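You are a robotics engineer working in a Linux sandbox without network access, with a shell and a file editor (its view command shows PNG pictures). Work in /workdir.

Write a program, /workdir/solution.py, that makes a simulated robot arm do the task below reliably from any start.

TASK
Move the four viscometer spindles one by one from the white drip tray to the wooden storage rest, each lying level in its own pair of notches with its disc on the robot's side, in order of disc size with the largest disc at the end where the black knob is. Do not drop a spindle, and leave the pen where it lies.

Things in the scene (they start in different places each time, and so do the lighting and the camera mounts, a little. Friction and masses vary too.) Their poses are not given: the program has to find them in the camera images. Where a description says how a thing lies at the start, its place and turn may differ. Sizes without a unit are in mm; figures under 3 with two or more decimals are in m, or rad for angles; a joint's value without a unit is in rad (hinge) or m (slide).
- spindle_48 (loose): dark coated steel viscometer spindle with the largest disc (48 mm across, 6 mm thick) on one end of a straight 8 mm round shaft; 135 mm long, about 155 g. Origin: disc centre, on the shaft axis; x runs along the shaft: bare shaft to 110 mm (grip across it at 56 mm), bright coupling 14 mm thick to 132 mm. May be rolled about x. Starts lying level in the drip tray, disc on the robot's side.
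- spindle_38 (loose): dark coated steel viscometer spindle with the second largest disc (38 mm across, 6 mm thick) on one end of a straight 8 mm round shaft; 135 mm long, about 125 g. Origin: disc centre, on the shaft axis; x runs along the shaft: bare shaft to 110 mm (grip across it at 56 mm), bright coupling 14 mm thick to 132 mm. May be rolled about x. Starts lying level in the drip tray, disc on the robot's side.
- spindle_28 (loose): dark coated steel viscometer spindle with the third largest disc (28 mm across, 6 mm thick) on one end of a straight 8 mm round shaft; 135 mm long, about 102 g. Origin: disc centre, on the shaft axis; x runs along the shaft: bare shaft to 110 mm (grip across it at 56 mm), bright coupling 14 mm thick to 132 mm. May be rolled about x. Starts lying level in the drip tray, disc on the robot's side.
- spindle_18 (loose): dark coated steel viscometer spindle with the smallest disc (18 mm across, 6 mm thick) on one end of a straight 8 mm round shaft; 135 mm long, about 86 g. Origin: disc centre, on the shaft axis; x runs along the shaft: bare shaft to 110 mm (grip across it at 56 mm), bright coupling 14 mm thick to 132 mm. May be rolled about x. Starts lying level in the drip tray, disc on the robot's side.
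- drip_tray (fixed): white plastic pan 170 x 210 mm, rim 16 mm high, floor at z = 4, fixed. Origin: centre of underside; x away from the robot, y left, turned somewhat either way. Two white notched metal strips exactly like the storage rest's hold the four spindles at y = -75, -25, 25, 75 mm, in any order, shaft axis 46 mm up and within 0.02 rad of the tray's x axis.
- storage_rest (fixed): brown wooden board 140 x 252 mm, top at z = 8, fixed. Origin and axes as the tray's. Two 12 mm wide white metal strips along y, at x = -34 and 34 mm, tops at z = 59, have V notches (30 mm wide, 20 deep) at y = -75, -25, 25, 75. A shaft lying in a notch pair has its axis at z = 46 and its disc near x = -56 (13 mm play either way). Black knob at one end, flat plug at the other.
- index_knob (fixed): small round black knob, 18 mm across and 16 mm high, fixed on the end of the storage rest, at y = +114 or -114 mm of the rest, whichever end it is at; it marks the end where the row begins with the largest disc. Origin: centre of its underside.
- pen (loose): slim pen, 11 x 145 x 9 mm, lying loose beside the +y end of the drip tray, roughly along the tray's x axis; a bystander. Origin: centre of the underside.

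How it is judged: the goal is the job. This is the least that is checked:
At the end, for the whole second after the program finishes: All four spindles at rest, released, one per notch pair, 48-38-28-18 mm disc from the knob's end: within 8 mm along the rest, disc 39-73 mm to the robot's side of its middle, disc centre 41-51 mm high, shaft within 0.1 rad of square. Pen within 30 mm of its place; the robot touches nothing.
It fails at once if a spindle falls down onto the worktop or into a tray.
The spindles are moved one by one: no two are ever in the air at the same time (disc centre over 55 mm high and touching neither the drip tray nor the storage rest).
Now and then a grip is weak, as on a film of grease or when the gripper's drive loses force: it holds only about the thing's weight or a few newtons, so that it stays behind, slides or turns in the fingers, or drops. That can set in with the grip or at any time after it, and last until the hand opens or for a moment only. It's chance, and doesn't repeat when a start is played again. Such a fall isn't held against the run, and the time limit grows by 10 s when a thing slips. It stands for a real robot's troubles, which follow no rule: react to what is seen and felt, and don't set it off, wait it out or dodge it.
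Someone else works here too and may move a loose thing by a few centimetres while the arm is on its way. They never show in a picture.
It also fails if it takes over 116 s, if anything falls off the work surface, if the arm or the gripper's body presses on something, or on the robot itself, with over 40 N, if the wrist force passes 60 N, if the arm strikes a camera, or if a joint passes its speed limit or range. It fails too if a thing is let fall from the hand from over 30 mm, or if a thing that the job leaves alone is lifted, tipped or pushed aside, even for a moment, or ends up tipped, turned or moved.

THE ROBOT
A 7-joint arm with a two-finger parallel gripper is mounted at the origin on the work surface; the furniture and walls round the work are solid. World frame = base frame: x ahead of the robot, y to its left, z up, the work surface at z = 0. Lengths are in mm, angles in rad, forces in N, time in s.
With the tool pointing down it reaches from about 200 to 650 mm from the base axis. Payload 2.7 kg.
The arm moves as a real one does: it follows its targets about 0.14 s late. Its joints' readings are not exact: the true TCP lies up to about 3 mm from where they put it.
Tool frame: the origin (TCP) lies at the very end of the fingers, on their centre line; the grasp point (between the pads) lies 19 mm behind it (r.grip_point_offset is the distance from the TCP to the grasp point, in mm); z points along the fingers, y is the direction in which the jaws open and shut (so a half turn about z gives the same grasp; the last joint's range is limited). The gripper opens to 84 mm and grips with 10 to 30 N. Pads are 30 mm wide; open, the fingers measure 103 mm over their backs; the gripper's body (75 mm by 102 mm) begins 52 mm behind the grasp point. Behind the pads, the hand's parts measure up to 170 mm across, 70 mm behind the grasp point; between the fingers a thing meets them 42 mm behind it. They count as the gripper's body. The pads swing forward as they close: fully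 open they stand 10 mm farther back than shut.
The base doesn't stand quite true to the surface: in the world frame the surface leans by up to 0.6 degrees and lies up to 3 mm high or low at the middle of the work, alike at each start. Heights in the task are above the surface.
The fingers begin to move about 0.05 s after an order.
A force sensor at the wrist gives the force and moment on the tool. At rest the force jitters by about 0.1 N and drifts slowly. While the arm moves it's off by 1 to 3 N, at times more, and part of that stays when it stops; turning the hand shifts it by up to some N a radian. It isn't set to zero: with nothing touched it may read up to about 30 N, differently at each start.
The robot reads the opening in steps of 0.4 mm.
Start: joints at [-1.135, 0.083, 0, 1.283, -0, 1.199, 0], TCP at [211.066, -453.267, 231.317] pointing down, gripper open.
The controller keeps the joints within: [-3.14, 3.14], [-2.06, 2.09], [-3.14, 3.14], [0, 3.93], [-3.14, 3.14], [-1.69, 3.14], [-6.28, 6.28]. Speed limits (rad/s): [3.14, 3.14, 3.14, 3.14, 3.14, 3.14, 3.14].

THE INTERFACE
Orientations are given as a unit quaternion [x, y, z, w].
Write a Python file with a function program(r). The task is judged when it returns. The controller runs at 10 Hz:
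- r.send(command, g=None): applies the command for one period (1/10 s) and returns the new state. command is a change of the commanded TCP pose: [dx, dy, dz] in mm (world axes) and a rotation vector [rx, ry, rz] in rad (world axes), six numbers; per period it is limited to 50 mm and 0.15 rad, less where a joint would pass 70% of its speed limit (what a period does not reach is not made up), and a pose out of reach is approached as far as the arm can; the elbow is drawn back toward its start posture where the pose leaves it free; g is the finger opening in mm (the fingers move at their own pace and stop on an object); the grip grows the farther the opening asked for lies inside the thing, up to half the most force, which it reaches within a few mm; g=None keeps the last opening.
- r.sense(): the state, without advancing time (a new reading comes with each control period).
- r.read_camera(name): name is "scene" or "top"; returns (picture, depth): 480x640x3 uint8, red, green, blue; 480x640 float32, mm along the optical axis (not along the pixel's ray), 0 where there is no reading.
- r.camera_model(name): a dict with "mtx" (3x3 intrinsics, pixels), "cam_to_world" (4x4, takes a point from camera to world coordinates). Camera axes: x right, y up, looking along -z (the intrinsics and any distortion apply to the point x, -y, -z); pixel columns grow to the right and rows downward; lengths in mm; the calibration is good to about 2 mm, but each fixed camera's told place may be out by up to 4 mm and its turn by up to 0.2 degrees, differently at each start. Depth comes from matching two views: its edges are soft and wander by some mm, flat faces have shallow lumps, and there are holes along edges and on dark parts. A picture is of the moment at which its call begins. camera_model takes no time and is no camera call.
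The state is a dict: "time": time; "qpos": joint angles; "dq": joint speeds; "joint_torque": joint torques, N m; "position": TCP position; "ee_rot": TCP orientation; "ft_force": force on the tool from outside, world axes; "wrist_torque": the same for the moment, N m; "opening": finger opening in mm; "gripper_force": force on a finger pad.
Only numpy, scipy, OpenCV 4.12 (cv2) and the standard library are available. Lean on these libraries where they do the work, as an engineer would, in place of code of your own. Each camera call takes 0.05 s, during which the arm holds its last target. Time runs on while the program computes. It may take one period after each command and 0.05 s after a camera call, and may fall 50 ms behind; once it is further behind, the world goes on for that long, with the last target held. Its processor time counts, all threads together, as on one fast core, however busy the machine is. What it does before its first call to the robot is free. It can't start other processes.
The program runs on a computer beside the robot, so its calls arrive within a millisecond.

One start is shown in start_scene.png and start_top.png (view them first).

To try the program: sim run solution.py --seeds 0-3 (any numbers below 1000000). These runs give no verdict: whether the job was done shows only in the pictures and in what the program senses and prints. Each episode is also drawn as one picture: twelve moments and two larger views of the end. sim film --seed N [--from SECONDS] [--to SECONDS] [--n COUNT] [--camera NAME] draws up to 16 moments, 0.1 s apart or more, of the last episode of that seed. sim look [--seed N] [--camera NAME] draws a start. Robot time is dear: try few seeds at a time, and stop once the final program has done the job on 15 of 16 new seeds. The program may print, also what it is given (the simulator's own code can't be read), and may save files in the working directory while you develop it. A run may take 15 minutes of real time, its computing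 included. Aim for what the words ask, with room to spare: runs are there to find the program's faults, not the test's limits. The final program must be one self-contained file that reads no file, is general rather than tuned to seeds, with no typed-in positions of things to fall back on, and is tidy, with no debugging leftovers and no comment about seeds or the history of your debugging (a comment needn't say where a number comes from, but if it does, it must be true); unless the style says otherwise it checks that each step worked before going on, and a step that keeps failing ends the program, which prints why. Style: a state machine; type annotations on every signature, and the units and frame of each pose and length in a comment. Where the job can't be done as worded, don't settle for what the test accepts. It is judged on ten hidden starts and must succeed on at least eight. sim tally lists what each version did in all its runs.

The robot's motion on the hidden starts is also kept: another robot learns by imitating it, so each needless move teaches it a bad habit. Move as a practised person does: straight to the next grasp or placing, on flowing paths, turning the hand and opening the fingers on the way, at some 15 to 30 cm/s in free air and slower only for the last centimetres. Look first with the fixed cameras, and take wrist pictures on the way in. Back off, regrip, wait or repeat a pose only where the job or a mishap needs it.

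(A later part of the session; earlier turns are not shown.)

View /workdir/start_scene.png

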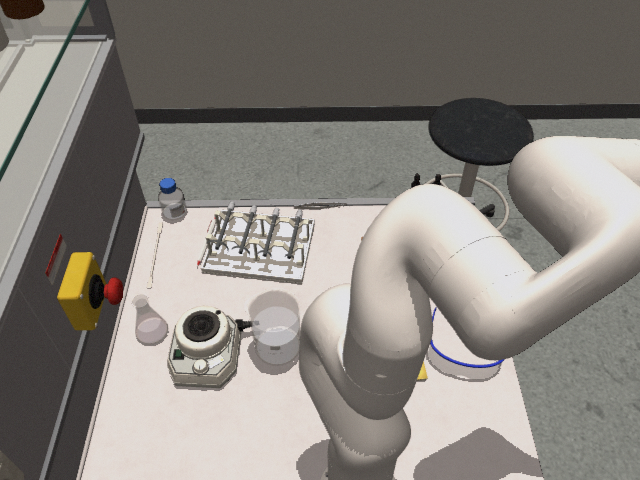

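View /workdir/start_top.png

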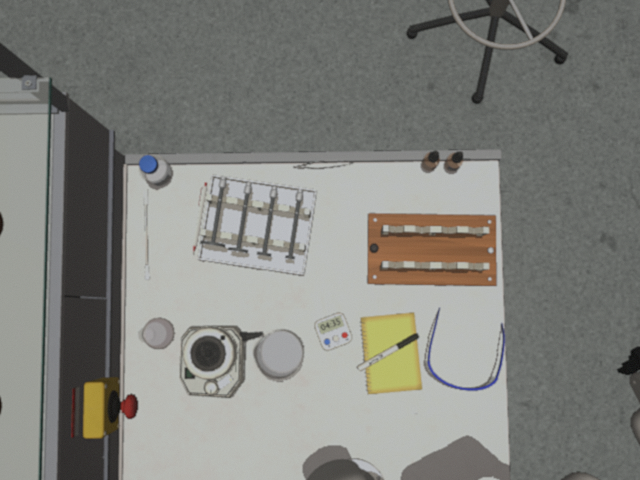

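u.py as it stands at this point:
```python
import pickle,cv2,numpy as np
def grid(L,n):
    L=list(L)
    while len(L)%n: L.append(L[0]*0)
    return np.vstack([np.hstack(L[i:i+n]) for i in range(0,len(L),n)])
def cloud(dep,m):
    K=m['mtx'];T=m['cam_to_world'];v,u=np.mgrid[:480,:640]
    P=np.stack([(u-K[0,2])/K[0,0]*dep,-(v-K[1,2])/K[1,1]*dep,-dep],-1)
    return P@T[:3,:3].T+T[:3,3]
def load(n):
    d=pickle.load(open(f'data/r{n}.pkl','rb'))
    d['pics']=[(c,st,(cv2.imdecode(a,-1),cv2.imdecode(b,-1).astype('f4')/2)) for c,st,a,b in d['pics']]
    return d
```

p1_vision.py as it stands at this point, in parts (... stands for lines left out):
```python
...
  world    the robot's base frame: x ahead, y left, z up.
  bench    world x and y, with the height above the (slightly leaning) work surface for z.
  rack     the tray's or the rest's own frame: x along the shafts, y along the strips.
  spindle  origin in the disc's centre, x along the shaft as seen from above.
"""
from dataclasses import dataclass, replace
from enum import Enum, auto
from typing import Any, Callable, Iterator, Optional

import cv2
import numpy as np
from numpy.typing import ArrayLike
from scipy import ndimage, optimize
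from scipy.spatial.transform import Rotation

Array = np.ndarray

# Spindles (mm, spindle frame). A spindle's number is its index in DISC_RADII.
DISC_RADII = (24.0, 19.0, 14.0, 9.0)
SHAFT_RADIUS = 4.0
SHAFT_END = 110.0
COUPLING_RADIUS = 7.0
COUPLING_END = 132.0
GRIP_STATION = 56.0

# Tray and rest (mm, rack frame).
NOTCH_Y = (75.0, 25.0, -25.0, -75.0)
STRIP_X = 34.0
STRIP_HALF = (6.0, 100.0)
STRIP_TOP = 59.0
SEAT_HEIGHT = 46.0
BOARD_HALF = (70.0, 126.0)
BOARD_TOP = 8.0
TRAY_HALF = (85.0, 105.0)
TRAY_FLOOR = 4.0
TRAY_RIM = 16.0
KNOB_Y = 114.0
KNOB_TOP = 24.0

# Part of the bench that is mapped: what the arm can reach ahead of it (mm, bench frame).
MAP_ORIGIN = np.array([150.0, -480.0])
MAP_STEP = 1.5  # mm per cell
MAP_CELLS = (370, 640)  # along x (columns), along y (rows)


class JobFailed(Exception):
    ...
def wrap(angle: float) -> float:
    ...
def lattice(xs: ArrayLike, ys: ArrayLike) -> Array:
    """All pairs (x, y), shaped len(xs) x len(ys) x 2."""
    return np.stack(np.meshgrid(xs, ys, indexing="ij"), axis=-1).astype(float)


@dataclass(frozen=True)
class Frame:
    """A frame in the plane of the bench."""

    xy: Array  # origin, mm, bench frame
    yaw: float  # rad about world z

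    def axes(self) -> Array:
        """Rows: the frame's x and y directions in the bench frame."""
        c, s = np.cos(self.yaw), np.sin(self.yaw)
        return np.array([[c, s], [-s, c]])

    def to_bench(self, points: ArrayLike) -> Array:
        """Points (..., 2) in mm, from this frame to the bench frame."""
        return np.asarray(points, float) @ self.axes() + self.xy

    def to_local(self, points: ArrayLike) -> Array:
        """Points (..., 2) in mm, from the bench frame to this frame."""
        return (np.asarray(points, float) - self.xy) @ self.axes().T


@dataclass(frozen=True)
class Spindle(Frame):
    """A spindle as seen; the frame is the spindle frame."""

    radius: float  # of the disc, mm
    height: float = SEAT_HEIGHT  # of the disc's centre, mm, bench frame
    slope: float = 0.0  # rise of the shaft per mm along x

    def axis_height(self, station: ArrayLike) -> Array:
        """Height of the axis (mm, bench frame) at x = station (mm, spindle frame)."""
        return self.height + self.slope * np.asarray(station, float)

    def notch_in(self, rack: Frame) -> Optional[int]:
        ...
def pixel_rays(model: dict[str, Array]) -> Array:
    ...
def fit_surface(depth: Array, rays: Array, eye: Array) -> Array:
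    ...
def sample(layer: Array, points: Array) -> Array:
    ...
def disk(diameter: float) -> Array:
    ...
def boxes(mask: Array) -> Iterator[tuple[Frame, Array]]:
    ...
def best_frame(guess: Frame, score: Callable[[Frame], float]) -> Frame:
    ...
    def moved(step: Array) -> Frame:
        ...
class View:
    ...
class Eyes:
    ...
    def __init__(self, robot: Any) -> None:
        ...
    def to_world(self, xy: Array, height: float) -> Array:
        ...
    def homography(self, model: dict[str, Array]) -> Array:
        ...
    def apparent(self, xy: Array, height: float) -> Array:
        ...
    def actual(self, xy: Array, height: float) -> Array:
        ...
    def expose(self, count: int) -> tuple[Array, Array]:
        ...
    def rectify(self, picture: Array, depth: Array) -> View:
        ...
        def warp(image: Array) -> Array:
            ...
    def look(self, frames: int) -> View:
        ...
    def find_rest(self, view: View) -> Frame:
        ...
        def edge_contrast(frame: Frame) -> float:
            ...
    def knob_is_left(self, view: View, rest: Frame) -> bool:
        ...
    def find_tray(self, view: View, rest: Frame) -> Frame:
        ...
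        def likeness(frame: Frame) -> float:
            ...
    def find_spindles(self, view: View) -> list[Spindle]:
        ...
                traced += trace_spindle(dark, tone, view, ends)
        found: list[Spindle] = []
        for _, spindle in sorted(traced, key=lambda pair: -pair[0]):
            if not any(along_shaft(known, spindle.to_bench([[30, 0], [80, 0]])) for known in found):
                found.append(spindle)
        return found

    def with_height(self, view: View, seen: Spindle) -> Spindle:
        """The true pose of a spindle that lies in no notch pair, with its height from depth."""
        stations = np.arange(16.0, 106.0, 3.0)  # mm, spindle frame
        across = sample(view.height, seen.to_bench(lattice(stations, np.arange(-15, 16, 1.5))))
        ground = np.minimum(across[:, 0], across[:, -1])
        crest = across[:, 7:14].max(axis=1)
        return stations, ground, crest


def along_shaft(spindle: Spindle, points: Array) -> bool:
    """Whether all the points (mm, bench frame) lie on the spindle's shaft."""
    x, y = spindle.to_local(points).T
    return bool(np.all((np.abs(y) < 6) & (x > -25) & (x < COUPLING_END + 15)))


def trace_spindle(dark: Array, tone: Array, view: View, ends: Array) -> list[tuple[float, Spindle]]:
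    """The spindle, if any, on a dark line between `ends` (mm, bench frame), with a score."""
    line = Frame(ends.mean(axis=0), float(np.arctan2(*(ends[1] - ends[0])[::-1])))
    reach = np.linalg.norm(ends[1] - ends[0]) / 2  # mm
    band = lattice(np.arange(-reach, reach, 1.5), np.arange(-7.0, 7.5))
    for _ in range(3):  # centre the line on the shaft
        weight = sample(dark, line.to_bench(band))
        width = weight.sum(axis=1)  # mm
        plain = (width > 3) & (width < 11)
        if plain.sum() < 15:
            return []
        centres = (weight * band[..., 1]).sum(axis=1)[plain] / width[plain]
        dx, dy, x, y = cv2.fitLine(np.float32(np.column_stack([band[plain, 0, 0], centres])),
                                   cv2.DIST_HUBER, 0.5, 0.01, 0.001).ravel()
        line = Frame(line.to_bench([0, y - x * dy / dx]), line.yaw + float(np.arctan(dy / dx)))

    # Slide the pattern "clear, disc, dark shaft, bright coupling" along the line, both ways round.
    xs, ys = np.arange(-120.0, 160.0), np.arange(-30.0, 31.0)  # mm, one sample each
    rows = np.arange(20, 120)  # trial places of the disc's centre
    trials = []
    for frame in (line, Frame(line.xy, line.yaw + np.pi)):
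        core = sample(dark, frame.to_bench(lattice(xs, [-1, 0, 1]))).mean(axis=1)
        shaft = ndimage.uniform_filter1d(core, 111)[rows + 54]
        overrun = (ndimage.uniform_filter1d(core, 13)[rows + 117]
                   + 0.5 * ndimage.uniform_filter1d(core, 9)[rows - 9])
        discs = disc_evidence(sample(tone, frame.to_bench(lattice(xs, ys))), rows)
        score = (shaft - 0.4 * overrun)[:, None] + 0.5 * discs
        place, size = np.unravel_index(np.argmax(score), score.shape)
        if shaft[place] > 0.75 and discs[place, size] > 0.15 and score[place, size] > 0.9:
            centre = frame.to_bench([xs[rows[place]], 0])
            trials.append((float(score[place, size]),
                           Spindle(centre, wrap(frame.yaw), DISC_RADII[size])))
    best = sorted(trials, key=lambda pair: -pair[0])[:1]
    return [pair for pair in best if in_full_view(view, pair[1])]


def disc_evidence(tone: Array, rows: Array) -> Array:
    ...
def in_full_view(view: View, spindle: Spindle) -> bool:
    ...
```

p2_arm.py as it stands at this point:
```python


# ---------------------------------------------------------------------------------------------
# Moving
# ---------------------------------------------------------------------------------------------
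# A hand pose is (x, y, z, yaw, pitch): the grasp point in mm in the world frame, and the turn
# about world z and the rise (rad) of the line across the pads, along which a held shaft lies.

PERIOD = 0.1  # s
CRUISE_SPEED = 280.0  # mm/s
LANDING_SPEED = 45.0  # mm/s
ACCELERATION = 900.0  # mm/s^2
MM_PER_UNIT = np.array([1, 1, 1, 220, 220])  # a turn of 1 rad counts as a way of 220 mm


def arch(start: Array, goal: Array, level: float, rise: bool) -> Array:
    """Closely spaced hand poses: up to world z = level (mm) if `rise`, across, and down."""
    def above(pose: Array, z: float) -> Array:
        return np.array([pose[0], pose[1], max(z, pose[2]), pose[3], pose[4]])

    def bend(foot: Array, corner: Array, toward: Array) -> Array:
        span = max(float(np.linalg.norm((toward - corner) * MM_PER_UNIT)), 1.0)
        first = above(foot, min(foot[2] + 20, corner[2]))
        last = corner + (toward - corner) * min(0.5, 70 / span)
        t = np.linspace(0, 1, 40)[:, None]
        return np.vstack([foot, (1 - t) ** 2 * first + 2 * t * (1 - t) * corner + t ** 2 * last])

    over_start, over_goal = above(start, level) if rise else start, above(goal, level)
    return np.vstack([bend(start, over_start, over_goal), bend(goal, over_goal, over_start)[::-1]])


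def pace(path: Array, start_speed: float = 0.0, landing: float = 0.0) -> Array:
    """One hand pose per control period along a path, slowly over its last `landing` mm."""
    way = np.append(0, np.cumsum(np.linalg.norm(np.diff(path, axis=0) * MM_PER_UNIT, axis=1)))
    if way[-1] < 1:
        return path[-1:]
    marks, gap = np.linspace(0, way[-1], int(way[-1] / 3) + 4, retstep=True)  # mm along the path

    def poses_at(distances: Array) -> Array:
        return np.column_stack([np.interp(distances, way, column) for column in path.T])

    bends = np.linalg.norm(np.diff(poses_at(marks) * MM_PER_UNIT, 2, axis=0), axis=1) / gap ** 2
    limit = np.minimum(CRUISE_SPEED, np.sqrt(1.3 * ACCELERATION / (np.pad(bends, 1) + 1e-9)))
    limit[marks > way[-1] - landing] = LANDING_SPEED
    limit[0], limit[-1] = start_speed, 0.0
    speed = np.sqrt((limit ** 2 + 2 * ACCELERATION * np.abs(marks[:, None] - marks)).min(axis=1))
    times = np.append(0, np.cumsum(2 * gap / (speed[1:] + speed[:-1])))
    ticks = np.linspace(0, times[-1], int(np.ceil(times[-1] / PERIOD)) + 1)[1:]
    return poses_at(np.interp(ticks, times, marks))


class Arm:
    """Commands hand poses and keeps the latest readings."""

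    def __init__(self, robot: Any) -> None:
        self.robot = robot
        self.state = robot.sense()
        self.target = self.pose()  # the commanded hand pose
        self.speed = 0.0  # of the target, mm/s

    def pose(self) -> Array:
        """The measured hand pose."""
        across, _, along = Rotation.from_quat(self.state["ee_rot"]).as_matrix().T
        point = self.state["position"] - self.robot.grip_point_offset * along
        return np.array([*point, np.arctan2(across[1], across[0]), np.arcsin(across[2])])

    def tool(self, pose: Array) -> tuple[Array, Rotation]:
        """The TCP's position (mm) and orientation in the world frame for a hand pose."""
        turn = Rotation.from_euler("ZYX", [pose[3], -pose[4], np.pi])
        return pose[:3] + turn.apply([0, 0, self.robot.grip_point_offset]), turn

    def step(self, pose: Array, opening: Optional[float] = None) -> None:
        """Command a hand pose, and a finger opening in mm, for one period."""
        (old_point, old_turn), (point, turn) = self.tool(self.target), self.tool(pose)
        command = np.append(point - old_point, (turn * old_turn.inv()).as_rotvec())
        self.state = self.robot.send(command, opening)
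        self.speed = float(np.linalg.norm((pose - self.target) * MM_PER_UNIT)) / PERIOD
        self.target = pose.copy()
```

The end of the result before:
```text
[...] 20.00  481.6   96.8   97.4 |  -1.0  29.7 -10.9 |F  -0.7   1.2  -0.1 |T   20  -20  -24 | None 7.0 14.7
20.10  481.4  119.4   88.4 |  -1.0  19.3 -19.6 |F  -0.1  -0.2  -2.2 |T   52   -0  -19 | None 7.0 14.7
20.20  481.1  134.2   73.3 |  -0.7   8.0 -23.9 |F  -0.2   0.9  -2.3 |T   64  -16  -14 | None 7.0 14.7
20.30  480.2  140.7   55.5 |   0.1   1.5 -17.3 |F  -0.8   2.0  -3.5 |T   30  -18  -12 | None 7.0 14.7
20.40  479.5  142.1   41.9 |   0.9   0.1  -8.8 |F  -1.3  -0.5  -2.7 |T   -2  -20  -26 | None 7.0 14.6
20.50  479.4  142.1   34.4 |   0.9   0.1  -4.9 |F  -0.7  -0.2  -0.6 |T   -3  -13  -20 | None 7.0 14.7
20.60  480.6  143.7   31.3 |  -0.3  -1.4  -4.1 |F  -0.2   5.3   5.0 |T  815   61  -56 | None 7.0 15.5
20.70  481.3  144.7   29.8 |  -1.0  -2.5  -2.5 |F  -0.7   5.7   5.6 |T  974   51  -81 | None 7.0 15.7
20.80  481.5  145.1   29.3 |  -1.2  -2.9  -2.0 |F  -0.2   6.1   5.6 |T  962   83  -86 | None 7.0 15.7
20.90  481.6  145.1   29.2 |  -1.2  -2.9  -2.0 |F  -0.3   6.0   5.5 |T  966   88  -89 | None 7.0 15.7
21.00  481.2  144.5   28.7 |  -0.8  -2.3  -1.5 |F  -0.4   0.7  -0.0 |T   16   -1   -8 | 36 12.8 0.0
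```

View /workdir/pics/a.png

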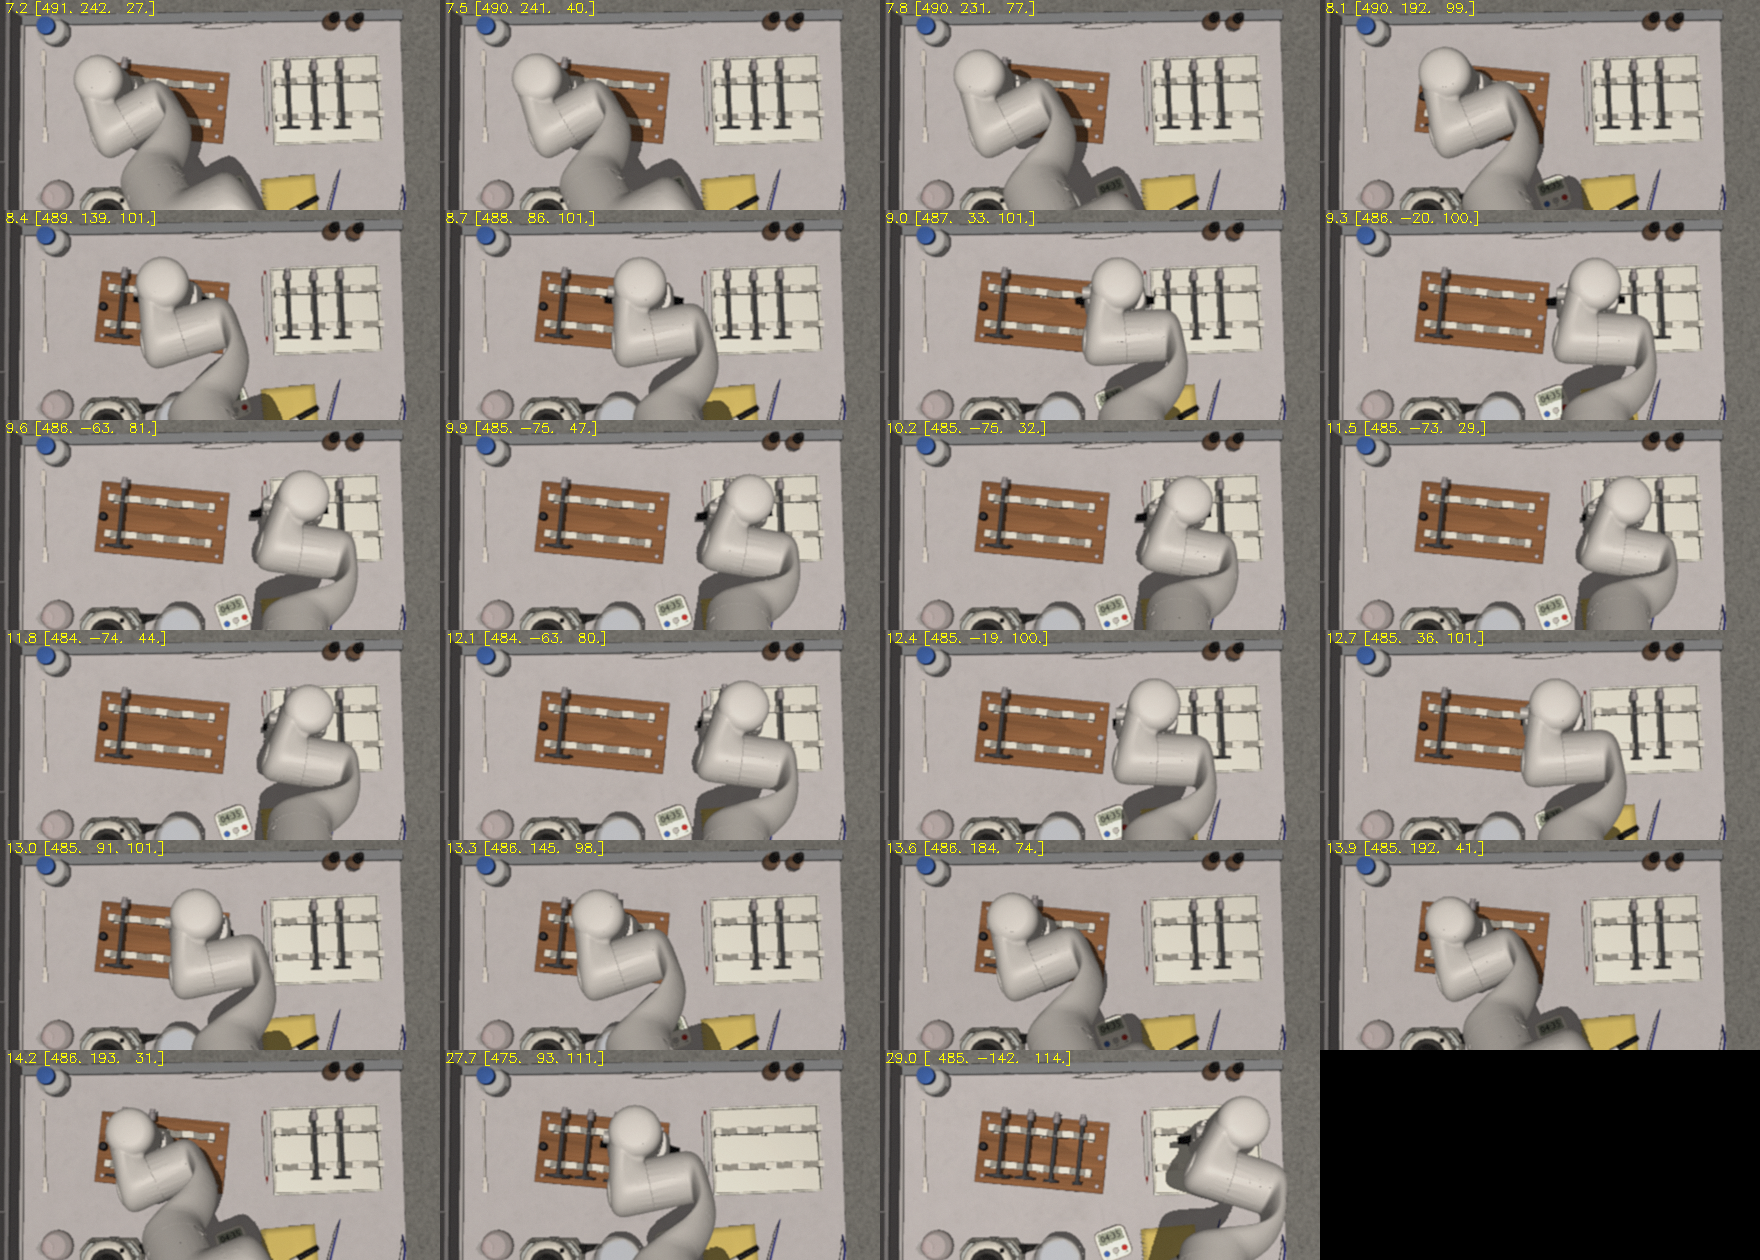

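```bash
cd /workdir; python3 - <<'E'
s=open('p1_vision.py').read()
s=s.replace("GRIP_STATION = 56.0\n","GRIP_STATION = 56.0\nBALANCE_STATIONS = (36.0, 46.0, 57.0, 69.0)  # centres of mass, worked out from the shapes\n")
s=s.replace('''    radius: float  # of the disc, mm
''','''    radius: float  # of the disc, mm
    evidence: Array  # how well the picture fits each of DISC_RADII
''').replace("Spindle(centre, wrap(frame.yaw), DISC_RADII[size])","Spindle(centre, wrap(frame.yaw), DISC_RADII[size], discs[place])")
a=s.index("    def with_height");b=s.index("def along_shaft")
s=s[:a]+'''    def was_always_there(self, view: View, seen: Spindle) -> bool:
        """Whether the first view already showed this dark line."""
        shaft = seen.to_bench(lattice(np.linspace(5, SHAFT_END - 5, 30), [0]))
        return bool(np.median(sample(self.first_view.shade, shaft) / sample(view.shade, shaft)) < 1.2)

    def with_height(self, view: View, seen: Spindle) -> Spindle:
        """The true pose of a spindle that lies in no notch pair, with its height from depth."""
        stations = np.arange(16.0, 106.0, 3.0)  # mm, spindle frame
        across = sample(view.height, seen.to_bench(lattice(stations, np.arange(-15, 16, 1.5))))
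        ground = np.minimum(across[:, 0], across[:, -1])
        top = ground + (across[:, 7:14].max(axis=1) - ground) / SHAFT_RELIEF
        free = np.maximum(across[:, 0], across[:, -1]) < max(20.0, np.median(across[:, [0, -1]].max(axis=1)))
        slope, height = stats.theilslopes(top[free] - SHAFT_RADIUS, stations[free], method="joint")[:2]
        disc = max(height, seen.radius)  # mm, bench frame
        tail = max(height + slope * COUPLING_END, COUPLING_RADIUS)
        start, end = self.actual(seen.xy, disc), self.actual(seen.to_bench([COUPLING_END, 0]), tail)
        return replace(seen, xy=start, yaw=float(np.arctan2(*(end - start)[::-1])),
                       height=disc, slope=(tail - disc) / COUPLING_END)

    def find_pen(self, view: View) -> Optional[Frame]:
        """The pen's frame (x along it), from its two red ends."""
        red, green, blue = cv2.split(view.colour)
        mask = np.uint8((red > 1.45 * green) & (green < 1.2 * blue) & (view.height < 20))
        _, _, sizes, centres = cv2.connectedComponentsWithStats(mask)
        tips = MAP_ORIGIN + MAP_STEP * centres[(sizes[:, 4] > 3) & (sizes[:, 4] < 80)]
        for one, other in combinations(tips, 2):
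            if abs(np.linalg.norm(one - other) - PEN_TIP_SPACING) < 8:
                return Frame(self.actual((one + other) / 2, PEN_TOP),
                             float(np.arctan2(*(one - other)[::-1])))
        return None


'''+s[b:]
s=s.replace("from scipy import ndimage, optimize","from scipy import ndimage, optimize, stats").replace("from typing","from itertools import combinations\nfrom typing")
s=s.replace("SHAFT_END = 110.0\n","SHAFT_END = 110.0\nSHAFT_RELIEF = 0.71  # share of a thin shaft's height that the soft depth picture shows\n")
s=s.replace("# Part of the bench","# The pen (mm, its own frame).\nPEN_HALF = (73.0, 6.0)\nPEN_TOP = 9.0\nPEN_TIP_SPACING = 133.0\n\n# Part of the bench")
open('p1_vision.py','w').write(s)

s=open('p2_arm.py').read()
s=s.replace('''def pace(path: Array, start_speed: float = 0.0, landing: float = 0.0) -> Array:
    """One hand pose per control period along a path, slowly over its last `landing` mm."""''','''def pace(path: Array, start_speed: float, end_speed: float = 0.0, landing: float = 0.0) -> Array:
    """One hand pose per period along a path (speeds in mm/s), slow over its last `landing` mm."""''').replace("= start_speed, 0.0","= start_speed, end_speed")
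s=s.replace('''        self.speed = 0.0  # of the target, mm/s
''','''        self.stride = np.zeros(5)  # its change in the last period
        self.forces = [self.state["ft_force"]]  # wrist force in each period, N, world axes
''')
s=s.replace('''        self.speed = float(np.linalg.norm((pose - self.target) * MM_PER_UNIT)) / PERIOD
        self.target = pose.copy()
''','''        self.forces.append(self.state["ft_force"])
        self.stride, self.target = pose - self.target, pose.copy()

    def speed(self) -> float:
        """Speed of the commanded pose, mm/s."""
        return float(np.linalg.norm(self.stride * MM_PER_UNIT)) / PERIOD

    def usual_force(self) -> Array:
        """What the wrist has mostly read of late: its zero in free air (N, world axes)."""
        return np.median(self.forces[-11:], axis=0)

    def sideways_yield(self) -> Array:
        """How far contact holds the hand off its target along the jaws, as a change of pose."""
        jaws = np.array([-np.sin(self.target[3]), np.cos(self.target[3]), 0, 0, 0])
        return jaws * ((self.pose() - self.target) @ jaws)

    def brake(self, opening: float) -> None:
        """Come smoothly to rest without sinking any further (finger opening in mm)."""
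        for share in (0.55, 0.3, 0.0):
            stride = share * self.stride
            self.step(self.target + stride - UP * min(stride[2], 0), opening)

    def relax(self, lift: float, opening: Optional[float] = None) -> None:
        """Stop pressing: aim at where the hand is, `lift` mm higher (finger opening in mm)."""
        self.step(np.append(self.pose()[:3], self.target[3:]) + lift * UP, opening)
        self.stride = np.zeros(5)
''')
s=s.replace("\n\n\ndef arch","\nUP = np.array([0.0, 0.0, 1.0, 0.0, 0.0])\n\n\ndef arch",1).replace("LANDING_SPEED = 45.0","LANDING_SPEED = 40.0")
open('p2_arm.py','w').write(s)
E
cat > p1b_bench.py <<'E'


# ---------------------------------------------------------------------------------------------
# Keeping track and planning grasps
# ---------------------------------------------------------------------------------------------

PAD_HALF_WIDTH = 15.0  # mm
FINGER_THICKNESS = 9.5  # mm
OPENING = 34.0  # mm; the fingers pass midway between a shaft and its neighbours
FULL_BITE = 19.0  # mm by which the finger tips pass the shaft's axis where there is room
LEAST_BITE = 4.0  # mm


@dataclass(frozen=True)
class Grasp:
    """How to take hold of a spindle."""

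    number: int
    spindle: Spindle
    station: float  # middle of the pads along the shaft, mm, spindle frame
    opening: float  # on the way in, mm
    bite: float  # mm by which the finger tips pass the shaft's axis
    racked: bool  # whether the spindle lies in a notch pair


class Bench:
    """What is known about the things on the bench."""

    def __init__(self, robot: Any) -> None:
        self.eyes = Eyes(robot)
        view = self.eyes.first_view
        self.rest = self.eyes.find_rest(view)
        self.tray = self.eyes.find_tray(view, self.rest)
        self.pen = self.eyes.find_pen(view)
        # For each spindle, the index in NOTCH_Y of its place on the rest.
        self.notches = [0, 1, 2, 3] if self.eyes.knob_is_left(view, self.rest) else [3, 2, 1, 0]
        self.spindles: dict[int, Spindle] = {}  # by number; one in the hand or lost is absent
        self.identify(view, [seen for seen in self.eyes.find_spindles(view)
                             if np.all(np.abs(self.tray.to_local(seen.xy)) < TRAY_HALF)])
        if len(self.spindles) < len(DISC_RADII):
            raise JobFailed(f"only {len(self.spindles)} spindles are to be seen in the tray")
        # The spindles show the tray's pose more sharply than depth does.
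        middles = [spindle.to_bench([GRIP_STATION, 0]) for spindle in self.spindles.values()]
        shift = self.tray.to_local(np.mean(middles, axis=0)) * [0.6, 1.0]  # mm, rack frame
        self.tray = Frame(self.tray.to_bench(shift),
                          float(np.median([spindle.yaw for spindle in self.spindles.values()])))

    def identify(self, view: View, sightings: list[Spindle]) -> None:
        """Match sightings to spindles by disc size and last place; hidden ones stay as known."""
        def unmoved(number: int, seen: Spindle) -> bool:
            known = self.spindles.get(number)
            return known is not None and bool(np.linalg.norm(known.xy - seen.xy) < 12)

        numbers = [n for n in range(len(DISC_RADII)) if n not in self.spindles
                   or in_full_view(view, self.spindles[n]) or any(unmoved(n, s) for s in sightings)]
        merit = np.array([[max(seen.evidence[n], 0) + unmoved(n, seen) for seen in sightings]
                          for n in numbers]).reshape(len(numbers), len(sightings))
        self.spindles = {n: known for n, known in self.spindles.items() if n not in numbers}
        for row, column in zip(*optimize.linear_sum_assignment(merit, maximize=True)):
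            self.spindles[numbers[row]] = replace(sightings[column], radius=DISC_RADII[numbers[row]])

    def update(self, frames: int = 1) -> None:
        """Look at the bench again."""
        view = self.eyes.look(frames)
        sightings = []
        for seen in self.eyes.find_spindles(view):
            if self.rack_under(seen) is not None:
                sightings.append(seen)
            elif not self.eyes.was_always_there(view, seen):
                sightings.append(self.eyes.with_height(view, seen))
                self.pen = self.eyes.find_pen(view) or self.pen
        self.identify(view, sightings)

    def rack_under(self, spindle: Spindle) -> Optional[Frame]:
        """The rack in whose notches a spindle lies, if any."""
        return next((r for r in (self.tray, self.rest) if spindle.notch_in(r) is not None), None)

    def is_stored(self, number: int) -> bool:
        """Whether a spindle lies as it should in its own notch pair."""
        spindle = self.spindles.get(number)
        return (spindle is not None and spindle.notch_in(self.rest) == self.notches[number]
                and abs(self.rest.to_local(spindle.xy)[0] + GRIP_STATION) < 13)

    def stored_pose(self, grasp: Grasp) -> Spindle:
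        """Where the spindle is to lie: centred, as far as the pads fit between the strips."""
        disc_x = np.clip(grasp.station - GRIP_STATION, -4, 4) - grasp.station  # mm, rack frame
        return replace(grasp.spindle, yaw=self.rest.yaw, height=SEAT_HEIGHT, slope=0.0,
                       xy=self.rest.to_bench([disc_x, NOTCH_Y[self.notches[grasp.number]]]))

    def place_is_free(self, number: int) -> bool:
        """Whether no other spindle lies in or across a spindle's notch pair."""
        lane = lattice(np.arange(-60, 78, 3), np.arange(-21, 22, 3) + NOTCH_Y[self.notches[number]])
        return not self.spindle_tops(self.rest.to_bench(lane), number).any()

    def spindle_tops(self, points: Array, without: int) -> Array:
        """Height at `points` of the spindles other than `without` (all mm, bench frame)."""
        tops = np.zeros(points.shape[:-1])
        for number, spindle in self.spindles.items():
            if number != without:
                x, y = np.moveaxis(spindle.to_local(points), -1, 0)
                girth = np.select([x < -4, x < 4, x < SHAFT_END, x < COUPLING_END],
                                  [0, spindle.radius, SHAFT_RADIUS, COUPLING_RADIUS])
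                tops = np.maximum(tops, (np.abs(y) < girth) * (spindle.axis_height(x) + girth))
        return tops

    def fixture_tops(self, points: Array) -> Array:
        """Height at `points` of everything but the spindles (all mm, bench frame)."""
        def within(frame: Frame, half: ArrayLike, centre: ArrayLike = (0, 0)) -> Array:
            return np.all(np.abs(frame.to_local(points) - centre) < half, axis=-1)

        clutter = sample(self.eyes.first_view.height, points)
        at_racks = within(self.tray, np.add(TRAY_HALF, 12)) | within(self.rest, np.add(BOARD_HALF, 12))
        tray_inside = within(self.tray, np.subtract(TRAY_HALF, 4))
        knob = (0, KNOB_Y if self.notches[0] == 0 else -KNOB_Y)
        layers = [clutter * (~at_racks & (clutter > 8)),
                  np.where(tray_inside, TRAY_FLOOR, TRAY_RIM * within(self.tray, TRAY_HALF)),
                  BOARD_TOP * within(self.rest, BOARD_HALF), KNOB_TOP * within(self.rest, 9, knob)]
        layers += [STRIP_TOP * within(rack, STRIP_HALF, (x, 0))
                   for rack in (self.tray, self.rest) for x in (-STRIP_X, STRIP_X)]
        if self.pen is not None:  # counted taller than it is, as it must not even be touched
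            layers.append(2 * PEN_TOP * within(self.pen, PEN_HALF))
        return np.max(layers, axis=0)

    def plan_grasp(self, number: int) -> Optional[Grasp]:
        """A grasp near the spindle's balance point that leaves room for the fingers, if any."""
        spindle, balance = self.spindles[number], BALANCE_STATIONS[number]
        rack = self.rack_under(spindle)
        if rack is not None:
            middle = spindle.to_local(rack.xy)[0]  # between the strips, mm, spindle frame
            station = np.clip(np.clip(balance, GRIP_STATION - 6, GRIP_STATION + 6),
                              middle - 3, middle + 3)
            return Grasp(number, spindle, float(station), OPENING, FULL_BITE, True)
        options = []
        for station, opening, margin in product(GRIP_STATION + np.arange(-14, 15, 2),
                                                (OPENING, 26.0, 20.0), (6.0, 3.0)):  # mm
            half = np.array([PAD_HALF_WIDTH, opening / 2 + FINGER_THICKNESS]) + margin
            swept = lattice(np.linspace(-1, 1, 15), np.linspace(-1, 1, 21)) * half + [station, 0]
            points = spindle.to_bench(swept)
            tops = np.maximum(self.fixture_tops(points), self.spindle_tops(points, number))
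            bite = min(float(np.min(spindle.axis_height(swept[..., 0]) - tops)) - 1, FULL_BITE)
            if bite >= LEAST_BITE:
                merit = min(bite, 13) + margin + 0.25 * opening - 0.1 * abs(station - balance) \
                    - 0.2 * max(abs(station - GRIP_STATION) - 6, 0)
                options.append((merit, Grasp(number, spindle, station, opening, bite, False)))
        return max(options, key=lambda option: option[0])[1] if options else None
E
sed -i 's/import combinations/import combinations, product/' p1_vision.py
cat > p3_job.py <<'E'


# ---------------------------------------------------------------------------------------------
# The job
# ---------------------------------------------------------------------------------------------

TRAVEL_HEIGHT = 120.0  # of the grasp point, mm, bench frame; the largest disc clears the others
HELD_OPENING = (4.5, 10.0)  # mm; what the fingers read with a shaft between them
FIRM_GRIP = 9.0  # N on a pad
TOUCH_FORCE = 3.0  # N
BLOCKED_FORCE = 18.0  # N
MAX_TRIES = 5  # for each spindle
TIME_LIMIT = 116.0  # s
CYCLE_TIME = 10.0  # s to allow for moving one spindle


class State(Enum):
    CHOOSE = auto()
    REACH = auto()
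    GRIP = auto()
    CARRY = auto()
    SET_DOWN = auto()
    RELEASE = auto()
    INSPECT = auto()
    DONE = auto()


def name(number: int) -> str:
    """A spindle's name for messages."""
    return f"spindle_{2 * DISC_RADII[number]:.0f}"


class Job:
    """The state machine: each state is a method that acts, checks and returns the next state."""

    grasp: Grasp  # the one being carried out

    def __init__(self, robot: Any) -> None:
        self.bench = Bench(robot)
        self.arm = Arm(robot)
        self.home = self.arm.pose()  # a hand pose that hides nothing from the top camera
        self.correction = np.zeros(2)  # felt minus seen place of the notches, mm, world x and y
        self.tries = [0] * len(DISC_RADII)
        self.inspected = False  # whether nothing was touched since the last clear look

    def run(self) -> None:
        """Run the states until the job is done."""
        actions = {State.CHOOSE: self.choose, State.REACH: self.reach, State.GRIP: self.grip,
                   State.CARRY: self.carry, State.SET_DOWN: self.set_down,
                   State.RELEASE: self.release, State.INSPECT: self.inspect}
        state = State.CHOOSE
        while state is not State.DONE:
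            state = actions[state]()

    def report(self, event: str) -> None:
        """Print a mishap with the spindle at hand."""
        print(f"{self.arm.state['time']:.1f} s: {name(self.grasp.number)} {event}")

    def hand_pose(self, spindle: Spindle) -> Array:
        """The hand pose that holds a spindle lying like this with the current grasp."""
        pitch = np.arctan(spindle.slope)
        short = FULL_BITE - self.grasp.bite  # mm by which the grasp point stays off the axis
        xy = spindle.to_bench([self.grasp.station - short * np.sin(pitch), 0]) + self.correction
        height = spindle.axis_height(self.grasp.station) + short * np.cos(pitch)
        return np.append(self.bench.eyes.to_world(xy, height), [spindle.yaw, pitch])

    def path_to(self, goal: Array) -> Array:
        """An arch to a hand pose that clears whatever stands along the way."""
        start = self.arm.target
        around = lattice(np.linspace(-60, 60, 9), np.linspace(-60, 60, 9)).reshape(-1, 2)  # mm
        tallest = self.bench.fixture_tops(np.linspace(start[:2], goal[:2], 30)[:, None] + around).max()
        level = self.bench.eyes.to_world(goal[:2], max(TRAVEL_HEIGHT, tallest + 50))[2]
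        return arch(start, goal, level)

    def holding(self) -> bool:
        """Whether there is a shaft between the closed fingers."""
        return HELD_OPENING[0] < self.arm.state["opening"] < HELD_OPENING[1]

    def choose(self) -> State:
        """Pick the largest spindle that is not stored yet and can be moved now."""
        bench = self.bench
        pending = [n for n in range(len(DISC_RADII)) if not bench.is_stored(n)]
        if not self.inspected and (not pending or len(bench.spindles) < len(DISC_RADII)):
            return State.INSPECT
        if not pending:
            return State.DONE
        if self.arm.state["time"] > TIME_LIMIT - CYCLE_TIME:
            raise JobFailed("no time is left for " + ", ".join(map(name, pending)))
        reasons = []
        for number in pending:
            if number not in bench.spindles:
                reason = "is nowhere to be seen"
            elif self.tries[number] >= MAX_TRIES:
                reason = f"is not stored after {MAX_TRIES} tries"
            elif not bench.place_is_free(number):
                reason = "has another spindle in its place"
            elif (grasp := bench.plan_grasp(number)) is None:
                reason = "lies where the fingers have no room"
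            else:
                self.grasp = grasp
                return State.REACH
            reasons.append(f"{name(number)} {reason}")
        if not self.inspected:
            return State.INSPECT
        raise JobFailed("; ".join(reasons))

    def reach(self) -> State:
        """Bring the fingers round the shaft, with a last look before the arm hides it."""
        arm, grasp = self.arm, self.grasp
        goal = self.hand_pose(grasp.spindle)
        feel_floor = grasp.bite < 12  # mm; a shallow grasp needs the finger tips right down
        poses = pace(self.path_to(goal - 4 * UP * feel_floor), arm.speed(),
                     landing=5 if grasp.racked else 35)
        looked = self.inspected = False
        for pose in [*poses, *[poses[-1]] * (0 if grasp.racked else 2)]:
            arm.step(pose, grasp.opening)
            if not looked and np.linalg.norm((arm.pose() - goal)[:2]) < 215:
                looked = True
                self.bench.update()
                seen = self.bench.spindles.get(grasp.number)
                if seen is None or np.linalg.norm(seen.xy - grasp.spindle.xy) > 4:
                    self.report("is no longer where it was")
                    return State.CHOOSE
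            push = (arm.forces[-1] - arm.usual_force())[2]  # N
            left = arm.pose()[2] - goal[2]  # mm
            if not grasp.racked and left < max(grasp.bite - LEAST_BITE, 8) and push > TOUCH_FORCE:
                arm.relax(1.5)
                break
            if left < 60 and push > 10:
                self.report("cannot be reached: the fingers met something")
                self.tries[grasp.number] += 1
                arm.relax(5)
                return State.INSPECT
        return State.GRIP

    def grip(self) -> State:
        """Close the fingers, letting the hand follow the shaft, and check the hold."""
        arm, grasp = self.arm, self.grasp
        self.tries[grasp.number] += 1
        aimed, zero = arm.target, arm.usual_force()
        firm = 0  # periods in a row
        for _ in range(9):
            gripping = arm.state["gripper_force"] > 1
            on_floor = not grasp.racked and (arm.forces[-1] - zero)[2] > TOUCH_FORCE
            arm.step(arm.target + gripping * arm.sideways_yield() + 0.7 * on_floor * UP, 0)
            firm = firm + 1 if self.holding() and arm.state["gripper_force"] > FIRM_GRIP else 0
            if firm == 2:
                if grasp.racked:
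                    self.correction += (arm.target + arm.sideways_yield() - aimed)[:2]
                return State.CARRY
            if arm.state["opening"] < HELD_OPENING[0]:
                break
        weak = self.holding()
        self.report("is held too weakly" if weak else "is not between the fingers")
        for _ in range(2):
            arm.step(arm.target, grasp.opening)
        return State.GRIP if weak and self.tries[grasp.number] < MAX_TRIES else State.INSPECT

    def carry(self) -> State:
        """Take the spindle to just above its notches, feeling all the way that it is held."""
        arm, grasp = self.arm, self.grasp
        start = last_held = arm.pose()
        goal = self.hand_pose(self.bench.stored_pose(grasp)) + (4 if grasp.racked else 12) * UP
        del self.bench.spindles[grasp.number]
        for pose in pace(self.path_to(goal), 0, LANDING_SPEED, landing=5):
            arm.step(pose)
            if arm.state["opening"] < HELD_OPENING[0]:
                arm.brake(OPENING)
                if grasp.racked and np.linalg.norm((last_held - start)[:3]) < FULL_BITE + 4:
                    self.report("stayed behind")
                    self.bench.spindles[grasp.number] = grasp.spindle
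                    return State.CHOOSE
                self.report("slipped out of the fingers")
                return State.INSPECT
            last_held = arm.pose()
            if arm.stride[2] < 0 and (arm.forces[-1] - arm.usual_force())[2] > BLOCKED_FORCE:
                arm.relax(0)
                break
        return State.SET_DOWN

    def set_down(self) -> State:
        """Lower the shaft until the notches carry it, letting their flanks guide the hand."""
        arm = self.arm
        seat = self.hand_pose(self.bench.stored_pose(self.grasp))
        zero = arm.usual_force()
        while arm.target[2] > seat[2] - 12:
            arm.step(arm.target + 0.7 * arm.sideways_yield() - 2.5 * UP)
            push = (arm.forces[-1] - zero)[2]  # N
            high = arm.pose()[2] - seat[2]  # mm
            if arm.state["opening"] < HELD_OPENING[0]:
                self.report("slipped out of the fingers over the rest")
                break
            if high < 4 and push > TOUCH_FORCE:
                break
            # A shaft that has slid or turned in the fingers lands early; pressing on levels it.
            if push > BLOCKED_FORCE:
                self.report(f"landed {high:.0f} mm early")
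                break
        return State.RELEASE

    def release(self) -> State:
        """Let go, and meanwhile look at what the arm has cleared."""
        arm = self.arm
        arm.relax(0, OPENING)
        self.bench.spindles[self.grasp.number] = self.bench.stored_pose(self.grasp)
        self.bench.update()
        for _ in range(10):
            arm.step(arm.target)
            if arm.state["opening"] > 2 * HELD_OPENING[1]:
                return State.CHOOSE
        raise JobFailed("the fingers do not open")

    def inspect(self) -> State:
        """Draw back toward the start pose, no farther than it takes to see all the spindles."""
        arm, bench = self.arm, self.bench
        places = [arm.target[:2]]  # to be uncovered, mm, bench frame
        if all(map(bench.is_stored, range(len(DISC_RADII)))):
            places += [bench.rest.to_bench([0, y]) for y in NOTCH_Y]
        nearest = min(places, key=lambda xy: np.linalg.norm(xy - self.home[:2]))
        away = self.home[:2] - nearest
        aside = nearest + away * min(1.0, 200 / np.linalg.norm(away))
        for lookout in (np.append(aside, TRAVEL_HEIGHT + 30), self.home[:3]):
            for pose in pace(self.path_to(np.append(lookout, [bench.rest.yaw, 0])), arm.speed()):
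                arm.step(pose)
            arm.step(arm.target)
            bench.update(frames=3)
            if len(bench.spindles) == len(DISC_RADII):
                break
        self.inspected = True
        return State.CHOOSE


def program(r: Any) -> None:
    """Store the four spindles; if that cannot be done, stop and print why."""
    try:
        Job(r).run()
    except JobFailed as failure:
        print(f"Stopped: {failure}.")
    else:
        print("All four spindles are seen lying in their notches on the storage rest.")
E
python3 - <<'E'
s=open('/workdir/p2_arm.py').read()
s=s.replace("level: float, rise: bool)","level: float)").replace(" (mm) if `rise`, across"," (mm), across").replace("above(start, level) if rise else start","above(start, level)")
open('/workdir/p2_arm.py','w').write(s)
E
cat > mk.sh <<'E'
cat p1_vision.py p1b_bench.py p2_arm.py p3_job.py > solution.py
cat solution.py trace.py $1 rec.py > dev.py
E
cat > trace.py <<'E'

_run=Job.run
def _run2(s):
    try: _run(s)
    finally:
        b=s.bench
        print('corr',s.correction.round(1),'pen',b.pen and b.tray.to_local(b.pen.xy).round(),'notch',b.notches[0],'end',{n:(*map(float,b.rest.to_local(p.xy).round(1)),round(float(p.yaw-b.rest.yaw),2),int(p.evidence.argmax())) for n,p in sorted(b.spindles.items())})
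Job.run=_run2
_pg=Bench.plan_grasp
def _pg2(s,n):
    g=_pg(s,n);p=s.spindles[n]
    if g is None or not g.racked: print('  plan',n,p.xy.round(),'yaw %.2f h %.1f slope %.2f'%(p.yaw,p.height,p.slope),p.evidence.round(2),g and (float(g.station),g.opening,round(g.bite,1)))
    return g
Bench.plan_grasp=_pg2
E
mv trace.py trc.py; sed -i 's/trace.py/trc.py/' mk.sh; sh mk.sh
cat > rp.py <<'E'
from u import *
import sys,time
from solution import *
np.set_printoptions(linewidth=200,precision=2,suppress=True)
class R:
    def __init__(s,d): s.d=d;s.q={c:[p for p in d['pics'] if p[0]==c] for c in('top','scene')}
    def camera_model(s,n): return s.d['m'][n]
    def read_camera(s,n): p=s.q[n].pop(0);s.st=p[1];return p[2]
if __name__=='__main__':
  r=R(load(sys.argv[1]));b=Bench(r);print(b.pen)
  while r.q['top']:
    t=time.process_time();b.update();print('%.1f'%r.st['time'],{n:(*map(int,p.xy.round()),int(p.evidence.argmax()),round(float(p.evidence[n]),2)) for n,p in sorted(b.spindles.items())})
E
python3 rp.py 58544
```

```text
Frame(xy=array([493.33, -34.65]), yaw=-3.1265384671487837)
7.2 {1: (429, -77, 1, 1.01), 2: (427, -176, 2, 1.06), 3: (427, -126, 3, 0.94)}
7.5 {1: (429, -77, 1, 1.0), 2: (428, -176, 2, 1.06), 3: (427, -126, 3, 0.93)}
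7.8 {1: (429, -77, 1, 1.01), 2: (427, -176, 2, 1.06), 3: (426, -126, 3, 0.91)}
8.1 {1: (429, -77, 1, 1.02), 2: (428, -176, 2, 1.07), 3: (427, -126, 3, 0.94)}
8.4 {0: (436, 247, 0, 1.13), 1: (429, -77, 1, 1.0), 2: (428, -176, 2, 1.06), 3: (427, -126, 3, 0.93)}
8.7 {0: (436, 247, 0, 1.12), 1: (429, -77, 1, 1.01), 2: (428, -176, 2, 1.06), 3: (427, -126, 3, 0.92)}
9.0 {0: (436, 247, 0, 1.13), 1: (429, -77, 1, 1.01), 2: (428, -176, 2, 1.05), 3: (427, -126, 3, 0.93)}
9.3 {0: (435, 247, 0, 1.12), 1: (429, -77, 1, 1.01), 2: (428, -176, 2, 1.05), 3: (427, -126, 3, 0.93)}
9.6 {0: (436, 247, 0, 1.12), 1: (429, -77, 1, 1.01), 2: (428, -176, 2, 1.05), 3: (427, -126, 3, 0.93)}
9.9 {0: (435, 247, 0, 1.12), 1: (429, -77, 1, 1.01), 2: (428, -176, 2, 1.05), 3: (427, -126, 3, 0.93)}
10.2 {0: (436, 247, 0, 1.13), 1: (429, -77, 1, 1.01), 2: (428, -176, 2, 1.05), 3: (427, -126, 3, 0.93)}
11.5 {0: (436, 247, 0, 1.12), 1: (429, -77, 1, 1.01), 2: (428, -176, 2, 1.05), 3: (427, -126, 3, 0.93)}
11.8 {0: (436, 247, 0, 1.12), 1: (429, -77, 1, 1.01), 2: (428, -176, 2, 1.05), 3: (427, -126, 3, 0.93)}
12.1 {0: (435, 247, 0, 1.12), 1: (429, -77, 1, 1.01), 2: (428, -176, 2, 1.05), 3: (427, -126, 3, 0.93)}
12.4 {0: (436, 247, 0, 1.12), 1: (429, -77, 1, 1.01), 2: (428, -176, 2, 1.05), 3: (427, -126, 3, 0.93)}
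12.7 {0: (435, 247, 0, 1.12), 1: (429, -77, 1, 1.01), 2: (427, -176, 2, 1.04), 3: (427, -126, 3, 0.89)}
13.0 {0: (435, 247, 0, 1.12), 2: (428, -176, 2, 1.03), 3: (427, -126, 3, 0.95)}
13.3 {0: (436, 247, 0, 1.13), 2: (427, -176, 2, 1.06), 3: (427, -126, 3, 0.97)}
13.6 {0: (436, 247, 0, 1.13), 2: (428, -176, 2, 1.07), 3: (426, -126, 3, 0.94)}
13.9 {0: (436, 247, 0, 1.13), 2: (428, -176, 2, 1.06), 3: (427, -126, 3, 0.96)}
14.2 {0: (436, 247, 0, 1.13), 2: (427, -175, 2, 1.07), 3: (427, -126, 3, 0.96)}
27.7 {0: (436, 247, 0, 1.13), 1: (432, 197, 1, 1.11)}
29.0 {0: (436, 247, 0, 1.11), 1: (431, 197, 1, 1.09), 2: (425, 148, 2, 1.08), 3: (421, 99, 3, 1.11)}
```

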